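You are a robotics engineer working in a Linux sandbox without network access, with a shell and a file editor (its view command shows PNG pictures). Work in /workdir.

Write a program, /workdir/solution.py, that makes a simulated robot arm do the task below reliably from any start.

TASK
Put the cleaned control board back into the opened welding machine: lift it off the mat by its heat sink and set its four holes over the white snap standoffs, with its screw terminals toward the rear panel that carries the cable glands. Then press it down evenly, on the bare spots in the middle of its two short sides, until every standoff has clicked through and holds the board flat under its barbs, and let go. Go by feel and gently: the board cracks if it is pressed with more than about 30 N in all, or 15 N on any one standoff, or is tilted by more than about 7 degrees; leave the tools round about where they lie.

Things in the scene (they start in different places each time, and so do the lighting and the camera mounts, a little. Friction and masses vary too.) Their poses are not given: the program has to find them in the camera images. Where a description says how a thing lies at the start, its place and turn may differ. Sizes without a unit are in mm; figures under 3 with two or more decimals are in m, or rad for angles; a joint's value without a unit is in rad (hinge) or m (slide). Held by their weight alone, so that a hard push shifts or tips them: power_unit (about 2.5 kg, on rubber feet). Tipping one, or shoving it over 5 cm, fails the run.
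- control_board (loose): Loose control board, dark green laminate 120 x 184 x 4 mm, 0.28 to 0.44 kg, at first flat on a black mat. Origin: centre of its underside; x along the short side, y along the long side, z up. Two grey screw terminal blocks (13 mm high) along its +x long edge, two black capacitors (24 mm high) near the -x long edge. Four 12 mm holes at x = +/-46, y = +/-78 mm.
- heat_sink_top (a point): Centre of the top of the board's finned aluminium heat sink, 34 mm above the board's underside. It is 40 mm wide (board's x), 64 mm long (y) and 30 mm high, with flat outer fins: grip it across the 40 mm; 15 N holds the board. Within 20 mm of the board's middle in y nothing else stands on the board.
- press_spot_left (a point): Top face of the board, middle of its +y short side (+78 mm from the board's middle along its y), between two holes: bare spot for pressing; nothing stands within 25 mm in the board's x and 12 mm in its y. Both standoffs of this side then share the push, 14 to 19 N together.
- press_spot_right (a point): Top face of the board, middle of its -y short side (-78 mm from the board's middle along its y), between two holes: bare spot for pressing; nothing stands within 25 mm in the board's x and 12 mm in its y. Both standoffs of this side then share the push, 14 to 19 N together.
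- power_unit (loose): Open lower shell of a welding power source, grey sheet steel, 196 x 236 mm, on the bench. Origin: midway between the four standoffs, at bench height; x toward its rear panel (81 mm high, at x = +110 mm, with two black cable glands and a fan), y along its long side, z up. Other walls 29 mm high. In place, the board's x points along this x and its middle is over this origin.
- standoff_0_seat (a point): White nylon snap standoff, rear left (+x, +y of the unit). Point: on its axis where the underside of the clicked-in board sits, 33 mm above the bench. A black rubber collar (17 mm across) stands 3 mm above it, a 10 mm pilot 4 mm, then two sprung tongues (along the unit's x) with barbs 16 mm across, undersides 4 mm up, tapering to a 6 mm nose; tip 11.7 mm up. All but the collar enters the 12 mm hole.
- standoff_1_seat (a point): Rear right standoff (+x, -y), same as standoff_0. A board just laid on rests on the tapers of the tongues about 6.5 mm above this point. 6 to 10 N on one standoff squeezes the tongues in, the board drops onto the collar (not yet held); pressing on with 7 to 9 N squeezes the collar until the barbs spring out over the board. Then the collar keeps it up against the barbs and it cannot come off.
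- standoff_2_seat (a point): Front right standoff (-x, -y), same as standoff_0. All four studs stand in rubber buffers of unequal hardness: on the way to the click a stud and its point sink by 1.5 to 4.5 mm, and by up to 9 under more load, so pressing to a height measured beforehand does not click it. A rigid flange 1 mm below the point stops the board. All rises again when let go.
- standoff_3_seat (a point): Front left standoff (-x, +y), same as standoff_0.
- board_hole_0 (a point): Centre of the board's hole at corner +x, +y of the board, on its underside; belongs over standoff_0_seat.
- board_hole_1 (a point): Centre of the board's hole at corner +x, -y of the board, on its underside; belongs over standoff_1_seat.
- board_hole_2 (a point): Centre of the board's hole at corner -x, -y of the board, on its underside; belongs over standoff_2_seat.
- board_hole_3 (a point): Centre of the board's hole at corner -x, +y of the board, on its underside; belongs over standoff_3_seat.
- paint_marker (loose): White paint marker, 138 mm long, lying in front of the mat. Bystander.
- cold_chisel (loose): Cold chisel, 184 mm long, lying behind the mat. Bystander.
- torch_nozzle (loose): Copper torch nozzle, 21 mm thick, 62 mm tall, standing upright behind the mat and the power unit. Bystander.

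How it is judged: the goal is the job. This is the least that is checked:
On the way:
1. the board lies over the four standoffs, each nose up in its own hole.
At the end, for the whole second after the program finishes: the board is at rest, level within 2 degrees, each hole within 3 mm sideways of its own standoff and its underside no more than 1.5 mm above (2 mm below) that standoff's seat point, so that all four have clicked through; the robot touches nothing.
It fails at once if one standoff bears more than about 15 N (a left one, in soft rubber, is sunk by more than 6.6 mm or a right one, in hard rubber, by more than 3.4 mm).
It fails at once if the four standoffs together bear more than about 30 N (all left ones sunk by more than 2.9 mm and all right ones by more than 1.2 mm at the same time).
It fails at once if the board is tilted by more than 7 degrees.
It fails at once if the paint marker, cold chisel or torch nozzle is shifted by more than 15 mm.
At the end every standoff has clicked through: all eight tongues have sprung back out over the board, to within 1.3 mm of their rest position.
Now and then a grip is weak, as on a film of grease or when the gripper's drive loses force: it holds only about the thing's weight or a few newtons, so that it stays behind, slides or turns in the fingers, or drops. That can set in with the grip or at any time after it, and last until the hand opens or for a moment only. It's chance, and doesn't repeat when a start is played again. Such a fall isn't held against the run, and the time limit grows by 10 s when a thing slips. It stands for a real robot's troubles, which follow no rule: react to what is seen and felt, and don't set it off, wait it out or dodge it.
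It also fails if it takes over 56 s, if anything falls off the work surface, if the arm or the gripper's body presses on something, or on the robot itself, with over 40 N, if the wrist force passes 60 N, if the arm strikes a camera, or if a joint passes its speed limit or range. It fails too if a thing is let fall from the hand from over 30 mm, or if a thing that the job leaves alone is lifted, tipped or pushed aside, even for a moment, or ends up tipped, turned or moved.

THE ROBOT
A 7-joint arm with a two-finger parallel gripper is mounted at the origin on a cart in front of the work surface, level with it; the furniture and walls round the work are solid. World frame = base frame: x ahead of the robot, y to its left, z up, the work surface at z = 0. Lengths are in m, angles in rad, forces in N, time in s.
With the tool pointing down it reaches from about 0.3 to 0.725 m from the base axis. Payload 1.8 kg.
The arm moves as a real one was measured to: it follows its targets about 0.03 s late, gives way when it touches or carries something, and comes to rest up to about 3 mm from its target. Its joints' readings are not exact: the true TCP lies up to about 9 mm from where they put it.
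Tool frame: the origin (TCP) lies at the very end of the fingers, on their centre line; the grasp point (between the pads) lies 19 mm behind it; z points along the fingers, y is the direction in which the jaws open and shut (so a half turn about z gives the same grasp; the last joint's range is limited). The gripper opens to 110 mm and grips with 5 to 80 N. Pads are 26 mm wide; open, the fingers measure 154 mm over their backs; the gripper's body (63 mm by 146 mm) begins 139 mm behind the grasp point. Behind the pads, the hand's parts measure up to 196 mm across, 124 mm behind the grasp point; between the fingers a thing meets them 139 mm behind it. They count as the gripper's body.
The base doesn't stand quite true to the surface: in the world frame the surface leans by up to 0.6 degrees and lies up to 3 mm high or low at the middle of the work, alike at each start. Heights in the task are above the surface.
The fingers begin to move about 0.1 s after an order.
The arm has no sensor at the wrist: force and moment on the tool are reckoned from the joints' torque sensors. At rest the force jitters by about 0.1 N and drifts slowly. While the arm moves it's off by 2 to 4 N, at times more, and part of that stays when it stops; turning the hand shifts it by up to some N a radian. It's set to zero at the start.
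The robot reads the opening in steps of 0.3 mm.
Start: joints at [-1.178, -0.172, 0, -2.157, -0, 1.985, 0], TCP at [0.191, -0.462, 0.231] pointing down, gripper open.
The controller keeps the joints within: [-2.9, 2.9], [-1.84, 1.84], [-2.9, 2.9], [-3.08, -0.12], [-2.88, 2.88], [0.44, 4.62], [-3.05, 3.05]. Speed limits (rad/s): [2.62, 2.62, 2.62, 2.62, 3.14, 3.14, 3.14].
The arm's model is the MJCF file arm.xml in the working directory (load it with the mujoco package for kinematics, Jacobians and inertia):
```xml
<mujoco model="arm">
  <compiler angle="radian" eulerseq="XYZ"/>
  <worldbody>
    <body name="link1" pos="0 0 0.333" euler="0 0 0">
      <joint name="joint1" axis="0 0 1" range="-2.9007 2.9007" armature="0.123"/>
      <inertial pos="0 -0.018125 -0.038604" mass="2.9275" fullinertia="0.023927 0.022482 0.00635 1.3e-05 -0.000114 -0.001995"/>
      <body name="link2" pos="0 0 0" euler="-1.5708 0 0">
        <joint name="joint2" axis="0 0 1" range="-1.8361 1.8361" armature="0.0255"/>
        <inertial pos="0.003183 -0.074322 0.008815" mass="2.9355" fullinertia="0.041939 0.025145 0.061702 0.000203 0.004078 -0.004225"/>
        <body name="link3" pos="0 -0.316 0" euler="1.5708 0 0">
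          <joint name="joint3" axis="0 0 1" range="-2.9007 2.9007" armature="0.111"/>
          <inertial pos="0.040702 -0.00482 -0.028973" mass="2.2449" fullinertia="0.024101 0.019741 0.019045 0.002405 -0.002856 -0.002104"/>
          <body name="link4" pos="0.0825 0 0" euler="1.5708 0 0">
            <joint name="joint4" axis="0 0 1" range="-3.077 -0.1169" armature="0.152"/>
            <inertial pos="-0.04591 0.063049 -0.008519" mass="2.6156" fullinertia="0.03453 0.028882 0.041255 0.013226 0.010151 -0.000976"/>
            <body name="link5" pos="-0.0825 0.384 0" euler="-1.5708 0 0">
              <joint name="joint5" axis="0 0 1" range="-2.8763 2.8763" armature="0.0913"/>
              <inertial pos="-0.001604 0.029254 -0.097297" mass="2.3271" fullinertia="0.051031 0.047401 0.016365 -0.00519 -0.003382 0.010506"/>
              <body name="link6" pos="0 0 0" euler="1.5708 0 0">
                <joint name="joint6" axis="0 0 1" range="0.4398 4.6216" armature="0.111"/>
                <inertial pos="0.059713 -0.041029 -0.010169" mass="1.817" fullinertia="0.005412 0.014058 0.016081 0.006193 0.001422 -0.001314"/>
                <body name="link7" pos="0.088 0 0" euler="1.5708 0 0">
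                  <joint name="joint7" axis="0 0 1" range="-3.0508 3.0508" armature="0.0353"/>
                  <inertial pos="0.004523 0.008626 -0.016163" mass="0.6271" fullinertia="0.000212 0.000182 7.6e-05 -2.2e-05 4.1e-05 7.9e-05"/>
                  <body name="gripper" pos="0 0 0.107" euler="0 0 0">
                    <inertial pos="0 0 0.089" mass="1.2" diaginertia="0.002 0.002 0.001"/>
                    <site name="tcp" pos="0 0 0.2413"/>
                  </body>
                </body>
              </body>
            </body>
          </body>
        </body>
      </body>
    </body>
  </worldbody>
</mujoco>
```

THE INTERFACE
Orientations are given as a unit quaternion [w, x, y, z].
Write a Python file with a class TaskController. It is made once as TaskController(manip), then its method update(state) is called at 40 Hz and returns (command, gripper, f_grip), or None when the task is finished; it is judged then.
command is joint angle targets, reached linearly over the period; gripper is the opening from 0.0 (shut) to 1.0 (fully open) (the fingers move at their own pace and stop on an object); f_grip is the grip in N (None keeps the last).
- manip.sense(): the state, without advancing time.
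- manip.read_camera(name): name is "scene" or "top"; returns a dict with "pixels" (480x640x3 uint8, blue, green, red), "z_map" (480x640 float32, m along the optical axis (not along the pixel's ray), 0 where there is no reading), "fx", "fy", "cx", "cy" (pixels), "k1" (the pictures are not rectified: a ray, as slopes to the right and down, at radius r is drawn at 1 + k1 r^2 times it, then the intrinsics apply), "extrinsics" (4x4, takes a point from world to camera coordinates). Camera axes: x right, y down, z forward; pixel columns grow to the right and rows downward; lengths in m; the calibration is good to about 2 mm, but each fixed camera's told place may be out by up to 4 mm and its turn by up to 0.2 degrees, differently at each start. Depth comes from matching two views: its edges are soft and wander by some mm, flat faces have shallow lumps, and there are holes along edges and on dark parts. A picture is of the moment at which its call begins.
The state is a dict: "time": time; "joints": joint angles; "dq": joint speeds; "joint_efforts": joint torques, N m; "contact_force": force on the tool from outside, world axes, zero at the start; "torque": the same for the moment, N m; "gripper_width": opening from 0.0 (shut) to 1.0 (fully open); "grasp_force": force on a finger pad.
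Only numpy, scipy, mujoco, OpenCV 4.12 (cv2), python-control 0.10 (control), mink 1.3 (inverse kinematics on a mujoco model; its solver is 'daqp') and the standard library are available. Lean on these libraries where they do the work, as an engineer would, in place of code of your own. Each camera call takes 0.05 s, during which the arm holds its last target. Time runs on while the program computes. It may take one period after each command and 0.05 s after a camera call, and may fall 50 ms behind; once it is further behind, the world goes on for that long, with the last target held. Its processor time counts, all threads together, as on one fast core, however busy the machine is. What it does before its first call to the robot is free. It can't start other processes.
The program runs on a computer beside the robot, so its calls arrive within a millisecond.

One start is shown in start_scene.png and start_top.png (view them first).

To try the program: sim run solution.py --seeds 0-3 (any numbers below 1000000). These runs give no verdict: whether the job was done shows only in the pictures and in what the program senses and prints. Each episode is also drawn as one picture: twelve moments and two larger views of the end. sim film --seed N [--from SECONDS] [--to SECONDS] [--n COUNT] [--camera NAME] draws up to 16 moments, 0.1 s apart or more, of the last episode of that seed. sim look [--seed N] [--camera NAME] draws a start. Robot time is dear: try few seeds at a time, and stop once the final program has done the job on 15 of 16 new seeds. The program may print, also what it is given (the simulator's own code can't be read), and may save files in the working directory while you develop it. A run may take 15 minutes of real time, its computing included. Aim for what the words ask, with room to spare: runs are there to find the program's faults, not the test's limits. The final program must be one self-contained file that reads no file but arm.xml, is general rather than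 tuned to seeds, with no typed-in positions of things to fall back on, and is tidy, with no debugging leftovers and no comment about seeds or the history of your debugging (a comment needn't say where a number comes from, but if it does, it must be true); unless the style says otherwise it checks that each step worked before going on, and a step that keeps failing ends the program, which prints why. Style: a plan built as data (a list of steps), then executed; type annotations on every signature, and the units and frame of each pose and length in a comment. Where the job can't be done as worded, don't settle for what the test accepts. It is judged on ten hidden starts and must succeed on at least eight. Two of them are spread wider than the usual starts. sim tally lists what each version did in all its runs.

View /workdir/start_scene.png

View /workdir/start_top.png

```bash
cd /workdir; ls -la; sim --help; sim run --help; sim film --help; sim look --help; nproc; python -V
```

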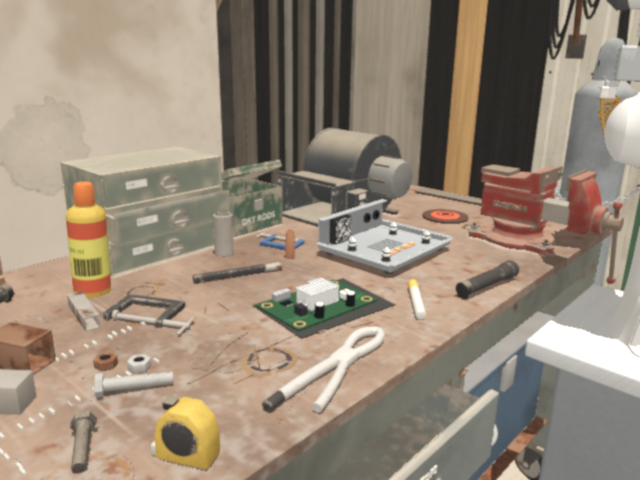

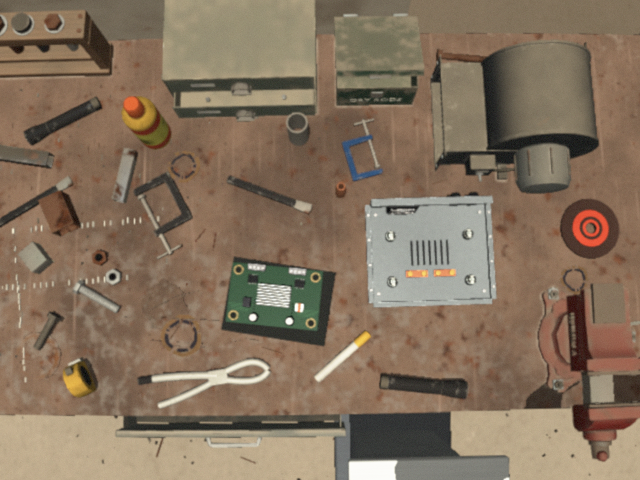

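```text
total 856
drwxr-xr-x  3 agent agent   4096 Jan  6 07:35 .
drwxr-xr-x 23 root  root    4096 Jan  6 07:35 ..
-rw-r--r--  1 agent agent   2519 Jan  1  1970 arm.xml
drwxr-xr-x  2 agent agent   4096 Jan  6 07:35 pics
-rw-r--r--  1 agent agent 367816 Jan  1  1970 start_scene.png
-rw-r--r--  1 agent agent 489816 Jan  1  1970 start_top.png
usage: sim [-h] {run,look,film,tally} ...

positional arguments:
  {run,look,film,tally}

options:
  -h, --help            show this help message and exit
usage: sim run [-h] [--seeds SEEDS] [--film] program

positional arguments:
  program

options:
  -h, --help     show this help message and exit
  --seeds SEEDS
  --film
usage: sim film [-h] [--seed SEED] [--from START] [--to STOP] [--n N]
                [--camera CAMERA]

options:
  -h, --help       show this help message and exit
  --seed SEED
  --from START
  --to STOP
  --n N
  --camera CAMERA
usage: sim look [-h] [--seed SEED] [--camera CAMERA]

options:
  -h, --help       show this help message and exit
  --seed SEED
  --camera CAMERA
4
Python 3.13.15
```

```bash
cd /workdir; mkdir -p dev data; cat > dev/cap.py <<'E'
import numpy as np, pickle, time, os
class TaskController:
    def __init__(s, m):
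        d={'top':[m.read_camera('top') for _ in range(3)],'scene':[m.read_camera('scene') for _ in range(2)],'state':m.sense()}
        n=len(os.listdir('/workdir/data'))
        pickle.dump(d,open('/workdir/data/cap_%d.pkl'%time.time_ns(),'wb'))
        print(d['state']); 
        for k in ('top','scene'): print({a:b for a,b in d[k][0].items() if a not in('pixels','z_map')})
    def update(s, st): return None
E
sim run dev/cap.py --seeds 0-5; ls data pics
```

```text
seed 0: ran (1.55 s)
  peaks (forces smoothed over 0.04 s; joint_speed as a share of its limit): {'wrist_N': 0.04, 'joint_speed': 0.0}
  printed:
    {'time': 0.25, 'joints': array([-1.17800123e+00, -1.72398485e-01,  1.98006399e-05, -2.15891853e+00,
           -1.06739922e-05,  1.98448507e+00,  1.76433722e-06]), 'dq': array([ 4.94389157e-04, -2.89702681e-05, -3.99858094e-04,  1.15234199e-04,
           -3.65261620e-04, -4.88083886e-04, -5.21708422e-04]), 'joint_efforts': array([  0.21589506, -27.81232138,   0.0741287 ,  25.91775635,
             0.75239043,   2.90505995,  -0.0803025 ]), 'contact_force': array([-0.11674688, -0.30947545, -0.08813212]), 'torque': array([-0.03597843,  0.0099931 , -0.00709426]), 'grasp_force': 0.0, 'gripper_width': 1.0014841628959277}
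    {'fx': 672.065671686665, 'fy': 672.065671686665, 'cx': 322.7843815269243, 'cy': 244.65859113666664, 'k1': -0.10914013218261052, 'extrinsics': array([[ 0.00407808, -0.99992305,  0.01171622,  0.20200706],
           [-0.99229569, -0.00549721, -0.12377013,  0.56715725],
           [ 0.12382501, -0.01112121, -0.99224175,  1.30022576],
           [ 0.        ,  0.        ,  0.        ,  1.        ]])}
    {'fx': 567.5667156440304, 'fy': 567.5667156440304, 'cx': 326.8856512109376, 'cy': 238.69502982046433, 'k1': 0.007090800108336771, 'extrinsics': array([[-0.76168984, -0.64768964, -0.01807538,  0.51875644],
           [-0.20008244,  0.26164919, -0.94419633,  0.10775118],
           [ 0.6162756 , -0.71556818, -0.32888686,  0.9416861 ],
           [ 0.        ,  0.        ,  0.        ,  1.        ]])}
seed 1: ran (1.55 s)
  peaks (forces smoothed over 0.04 s; joint_speed as a share of its limit): {'wrist_N': 0.04, 'joint_speed': 0.0}
  printed:
    {'time': 0.25, 'joints': array([-1.17800082e+00, -1.72397325e-01,  2.08254176e-05, -2.15891773e+00,
           -1.04190901e-05,  1.98448175e+00,  8.29502750e-07]), 'dq': array([-0.00032456,  0.00140324, -0.0002788 ,  0.00015842, -0.00028819,
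            0.0008891 ,  0.00099684]), 'joint_efforts': array([  0.24878571, -27.84727002,   0.13934855,  25.95457022,
             0.74842996,   2.99121698,  -0.09079382]), 'contact_force': array([-0.20823207, -0.10586972, -0.29018053]), 'torque': array([ 0.00459819,  0.01151386, -0.01308205]), 'grasp_force': 0.0, 'gripper_width': 1.0014841628959277}
    {'fx': 672.065671686665, 'fy': 672.065671686665, 'cx': 322.7843815269243, 'cy': 244.65859113666664, 'k1': -0.10914013218261052, 'extrinsics': array([[-0.01928645, -0.99969183,  0.01562948,  0.19462807],
           [-0.99488239,  0.01763824, -0.09948828,  0.5323004 ],
           [ 0.09918195, -0.01746827, -0.99491598,  1.31193458],
           [ 0.        ,  0.        ,  0.        ,  1.        ]])}
    {'fx': 567.5667156440304, 'fy': 567.5667156440304, 'cx': 326.8856512109376, 'cy': 238.69502982046433, 'k1': 0.007090800108336771, 'extrinsics': array([[-0.73931622, -0.67335146,  0.00305535,  0.56203788],
           [-0.22695964,  0.2449166 , -0.94260553,  0.12235583],
           [ 0.63395651, -0.69757699, -0.33389442,  0.93323399],
           [ 0.        ,  0.        ,  0.        ,  1.        ]])}
seed 2: ran (1.55 s)
  peaks (forces smoothed over 0.04 s; joint_speed as a share of its limit): {'wrist_N': 0.04, 'joint_speed': 0.0}
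  printed:
    {'time': 0.25, 'joints': array([-1.17799998e+00, -1.72397813e-01,  2.25049574e-05, -2.15891507e+00,
           -8.27051691e-06,  1.98448222e+00, -8.44046206e-07]), 'dq': array([ 0.00018288, -0.00054287,  0.00148269, -0.00088708,  0.00128305,
            0.00013121, -0.00010477]), 'joint_efforts': array([  0.17896764, -27.94303618,   0.06895436,  25.90711087,
             0.70271352,   2.92673892,  -0.05301334]), 'contact_force': array([ 0.01299855, -0.5128046 , -0.16158057]), 'torque': array([ 0.02138033, -0.01414581,  0.02700685]), 'grasp_force': 0.0, 'gripper_width': 1.0014841628959277}
    {'fx': 672.065671686665, 'fy': 672.065671686665, 'cx': 322.7843815269243, 'cy': 244.65859113666664, 'k1': -0.10914013218261052, 'extrinsics': array([[-0.02894983, -0.99957369,  0.00378831,  0.20768953],
           [-0.99244222,  0.02829074, -0.11940719,  0.54412981],
           [ 0.11924911, -0.0072165 , -0.99283814,  1.32721471],
           [ 0.        ,  0.        ,  0.        ,  1.        ]])}
    {'fx': 567.5667156440304, 'fy': 567.5667156440304, 'cx': 326.8856512109376, 'cy': 238.69502982046433, 'k1': 0.007090800108336771, 'extrinsics': array([[-0.7462062 , -0.66563778,  0.01013192,  0.52273355],
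           [-0.23187763,  0.24561722, -0.94122524,  0.12652466],
           [ 0.6240265 , -0.70469747, -0.3376276 ,  0.94076772],
           [ 0.        ,  0.        ,  0.        ,  1.        ]])}
seed 3: ran (1.55 s)
  peaks (forces smoothed over 0.04 s; joint_speed as a share of its limit): {'wrist_N': 0.04, 'joint_speed': 0.0}
  printed:
    {'time': 0.25, 'joints': array([-1.17799895e+00, -1.72394112e-01,  2.21385747e-05, -2.15891909e+00,
           -1.12399734e-05,  1.98448021e+00,  4.24892363e-08]), 'dq': array([-0.00024449,  0.00055333, -0.00208002,  0.00102007, -0.00114202,
            0.00050911, -0.00102486]), 'joint_efforts': array([  0.39245966, -27.73046415,   0.26176128,  25.95275651,
             0.79196045,   2.9790132 ,  -0.09324382]), 'contact_force': array([-0.48019566,  0.02999513, -0.07677236]), 'torque': array([ 0.00718485,  0.03302048, -0.01552122]), 'grasp_force': 0.0, 'gripper_width': 1.0014841628959277}
    {'fx': 672.065671686665, 'fy': 672.065671686665, 'cx': 322.7843815269243, 'cy': 244.65859113666664, 'k1': -0.10914013218261052, 'extrinsics': array([[-0.01252835, -0.99991126,  0.00452889,  0.19998623],
           [-0.99421166,  0.01197334, -0.10676991,  0.54554094],
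           [ 0.10670621, -0.00584032, -0.99427344,  1.3274814 ],
           [ 0.        ,  0.        ,  0.        ,  1.        ]])}
    {'fx': 567.5667156440304, 'fy': 567.5667156440304, 'cx': 326.8856512109376, 'cy': 238.69502982046433, 'k1': 0.007090800108336771, 'extrinsics': array([[-0.73728022, -0.67494618,  0.02941999,  0.53908108],
           [-0.24344205,  0.22479882, -0.94350488,  0.14937837],
           [ 0.63020143, -0.70278955, -0.33005001,  0.94028728],
           [ 0.        ,  0.        ,  0.        ,  1.        ]])}
seed 4: ran (1.55 s)
  peaks (forces smoothed over 0.04 s; joint_speed as a share of its limit): {'wrist_N': 0.04, 'joint_speed': 0.0}
  printed:
    {'time': 0.25, 'joints': array([-1.17799856e+00, -1.72395630e-01,  1.89992939e-05, -2.15891815e+00,
           -1.05950688e-05,  1.98448319e+00,  1.31153595e-06]), 'dq': array([-1.11904775e-04, -6.07720812e-04, -7.48222629e-04, -3.60047171e-04,
            1.45645796e-04,  5.34748366e-05, -7.97680076e-05]), 'joint_efforts': array([  0.09100642, -27.67418706,  -0.03208101,  25.83719041,
             0.70973778,   2.93113606,  -0.07921192]), 'contact_force': array([ 0.18773179, -0.08371932,  0.17079047]), 'torque': array([-0.0042235 , -0.01536596,  0.00345655]), 'grasp_force': 0.0, 'gripper_width': 1.0014841628959277}
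    {'fx': 672.065671686665, 'fy': 672.065671686665, 'cx': 322.7843815269243, 'cy': 244.65859113666664, 'k1': -0.10914013218261052, 'extrinsics': array([[-0.03144019, -0.99939797,  0.0146699 ,  0.19933435],
           [-0.99156998,  0.02934138, -0.12620641,  0.5662265 ],
           [ 0.12569999, -0.01851418, -0.99189553,  1.29461969],
           [ 0.        ,  0.        ,  0.        ,  1.        ]])}
    {'fx': 567.5667156440304, 'fy': 567.5667156440304, 'cx': 326.8856512109376, 'cy': 238.69502982046433, 'k1': 0.007090800108336771, 'extrinsics': array([[-0.74803159, -0.66351691,  0.01393026,  0.54531563],
           [-0.23998207,  0.25086069, -0.93780463,  0.12937771],
           [ 0.61875467, -0.7048505 , -0.34688389,  0.95514366],
           [ 0.        ,  0.        ,  0.        ,  1.        ]])}
seed 5: ran (1.55 s)
  peaks (forces smoothed over 0.04 s; joint_speed as a share of its limit): {'wrist_N': 0.04, 'joint_speed': 0.0}
  printed:
    {'time': 0.25, 'joints': array([-1.17800054e+00, -1.72395655e-01,  1.83824532e-05, -2.15891773e+00,
           -8.92236952e-06,  1.98448053e+00, -5.68029498e-07]), 'dq': array([ 0.00025699, -0.00031603,  0.0001197 , -0.0006308 ,  0.00022515,
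            0.00012725, -0.00051162]), 'joint_efforts': array([  0.23048054, -27.74739848,   0.14556475,  25.83240641,
             0.79656874,   2.85852479,  -0.07512087]), 'contact_force': array([-0.07127089, -0.4174226 , -0.13549351]), 'torque': array([-0.09120623,  0.04317627, -0.00685337]), 'grasp_force': 0.0, 'gripper_width': 1.0014841628959277}
    {'fx': 672.065671686665, 'fy': 672.065671686665, 'cx': 322.7843815269243, 'cy': 244.65859113666664, 'k1': -0.10914013218261052, 'extrinsics': array([[-0.01841446, -0.99976872,  0.01110944,  0.19897258],
           [-0.99120761,  0.01679838, -0.13124514,  0.55339381],
           [ 0.13102817, -0.01342857, -0.99128769,  1.32321895],
           [ 0.        ,  0.        ,  0.        ,  1.        ]])}
    {'fx': 567.5667156440304, 'fy': 567.5667156440304, 'cx': 326.8856512109376, 'cy': 238.69502982046433, 'k1': 0.007090800108336771, 'extrinsics': array([[-0.73986555, -0.67273435, -0.0052409 ,  0.56369409],
           [-0.20187792,  0.22944076, -0.95215663,  0.13931499],
           [ 0.64175095, -0.70340986, -0.30556552,  0.93942867],
           [ 0.        ,  0.        ,  0.        ,  1.        ]])}
6 run
data:
cap_1799220955236205932.pkl
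cap_1799220955254655290.pkl
cap_1799220955427200107.pkl
cap_1799220955434592608.pkl
cap_1799220964590862802.pkl
cap_1799220965089106694.pkl

pics:
```

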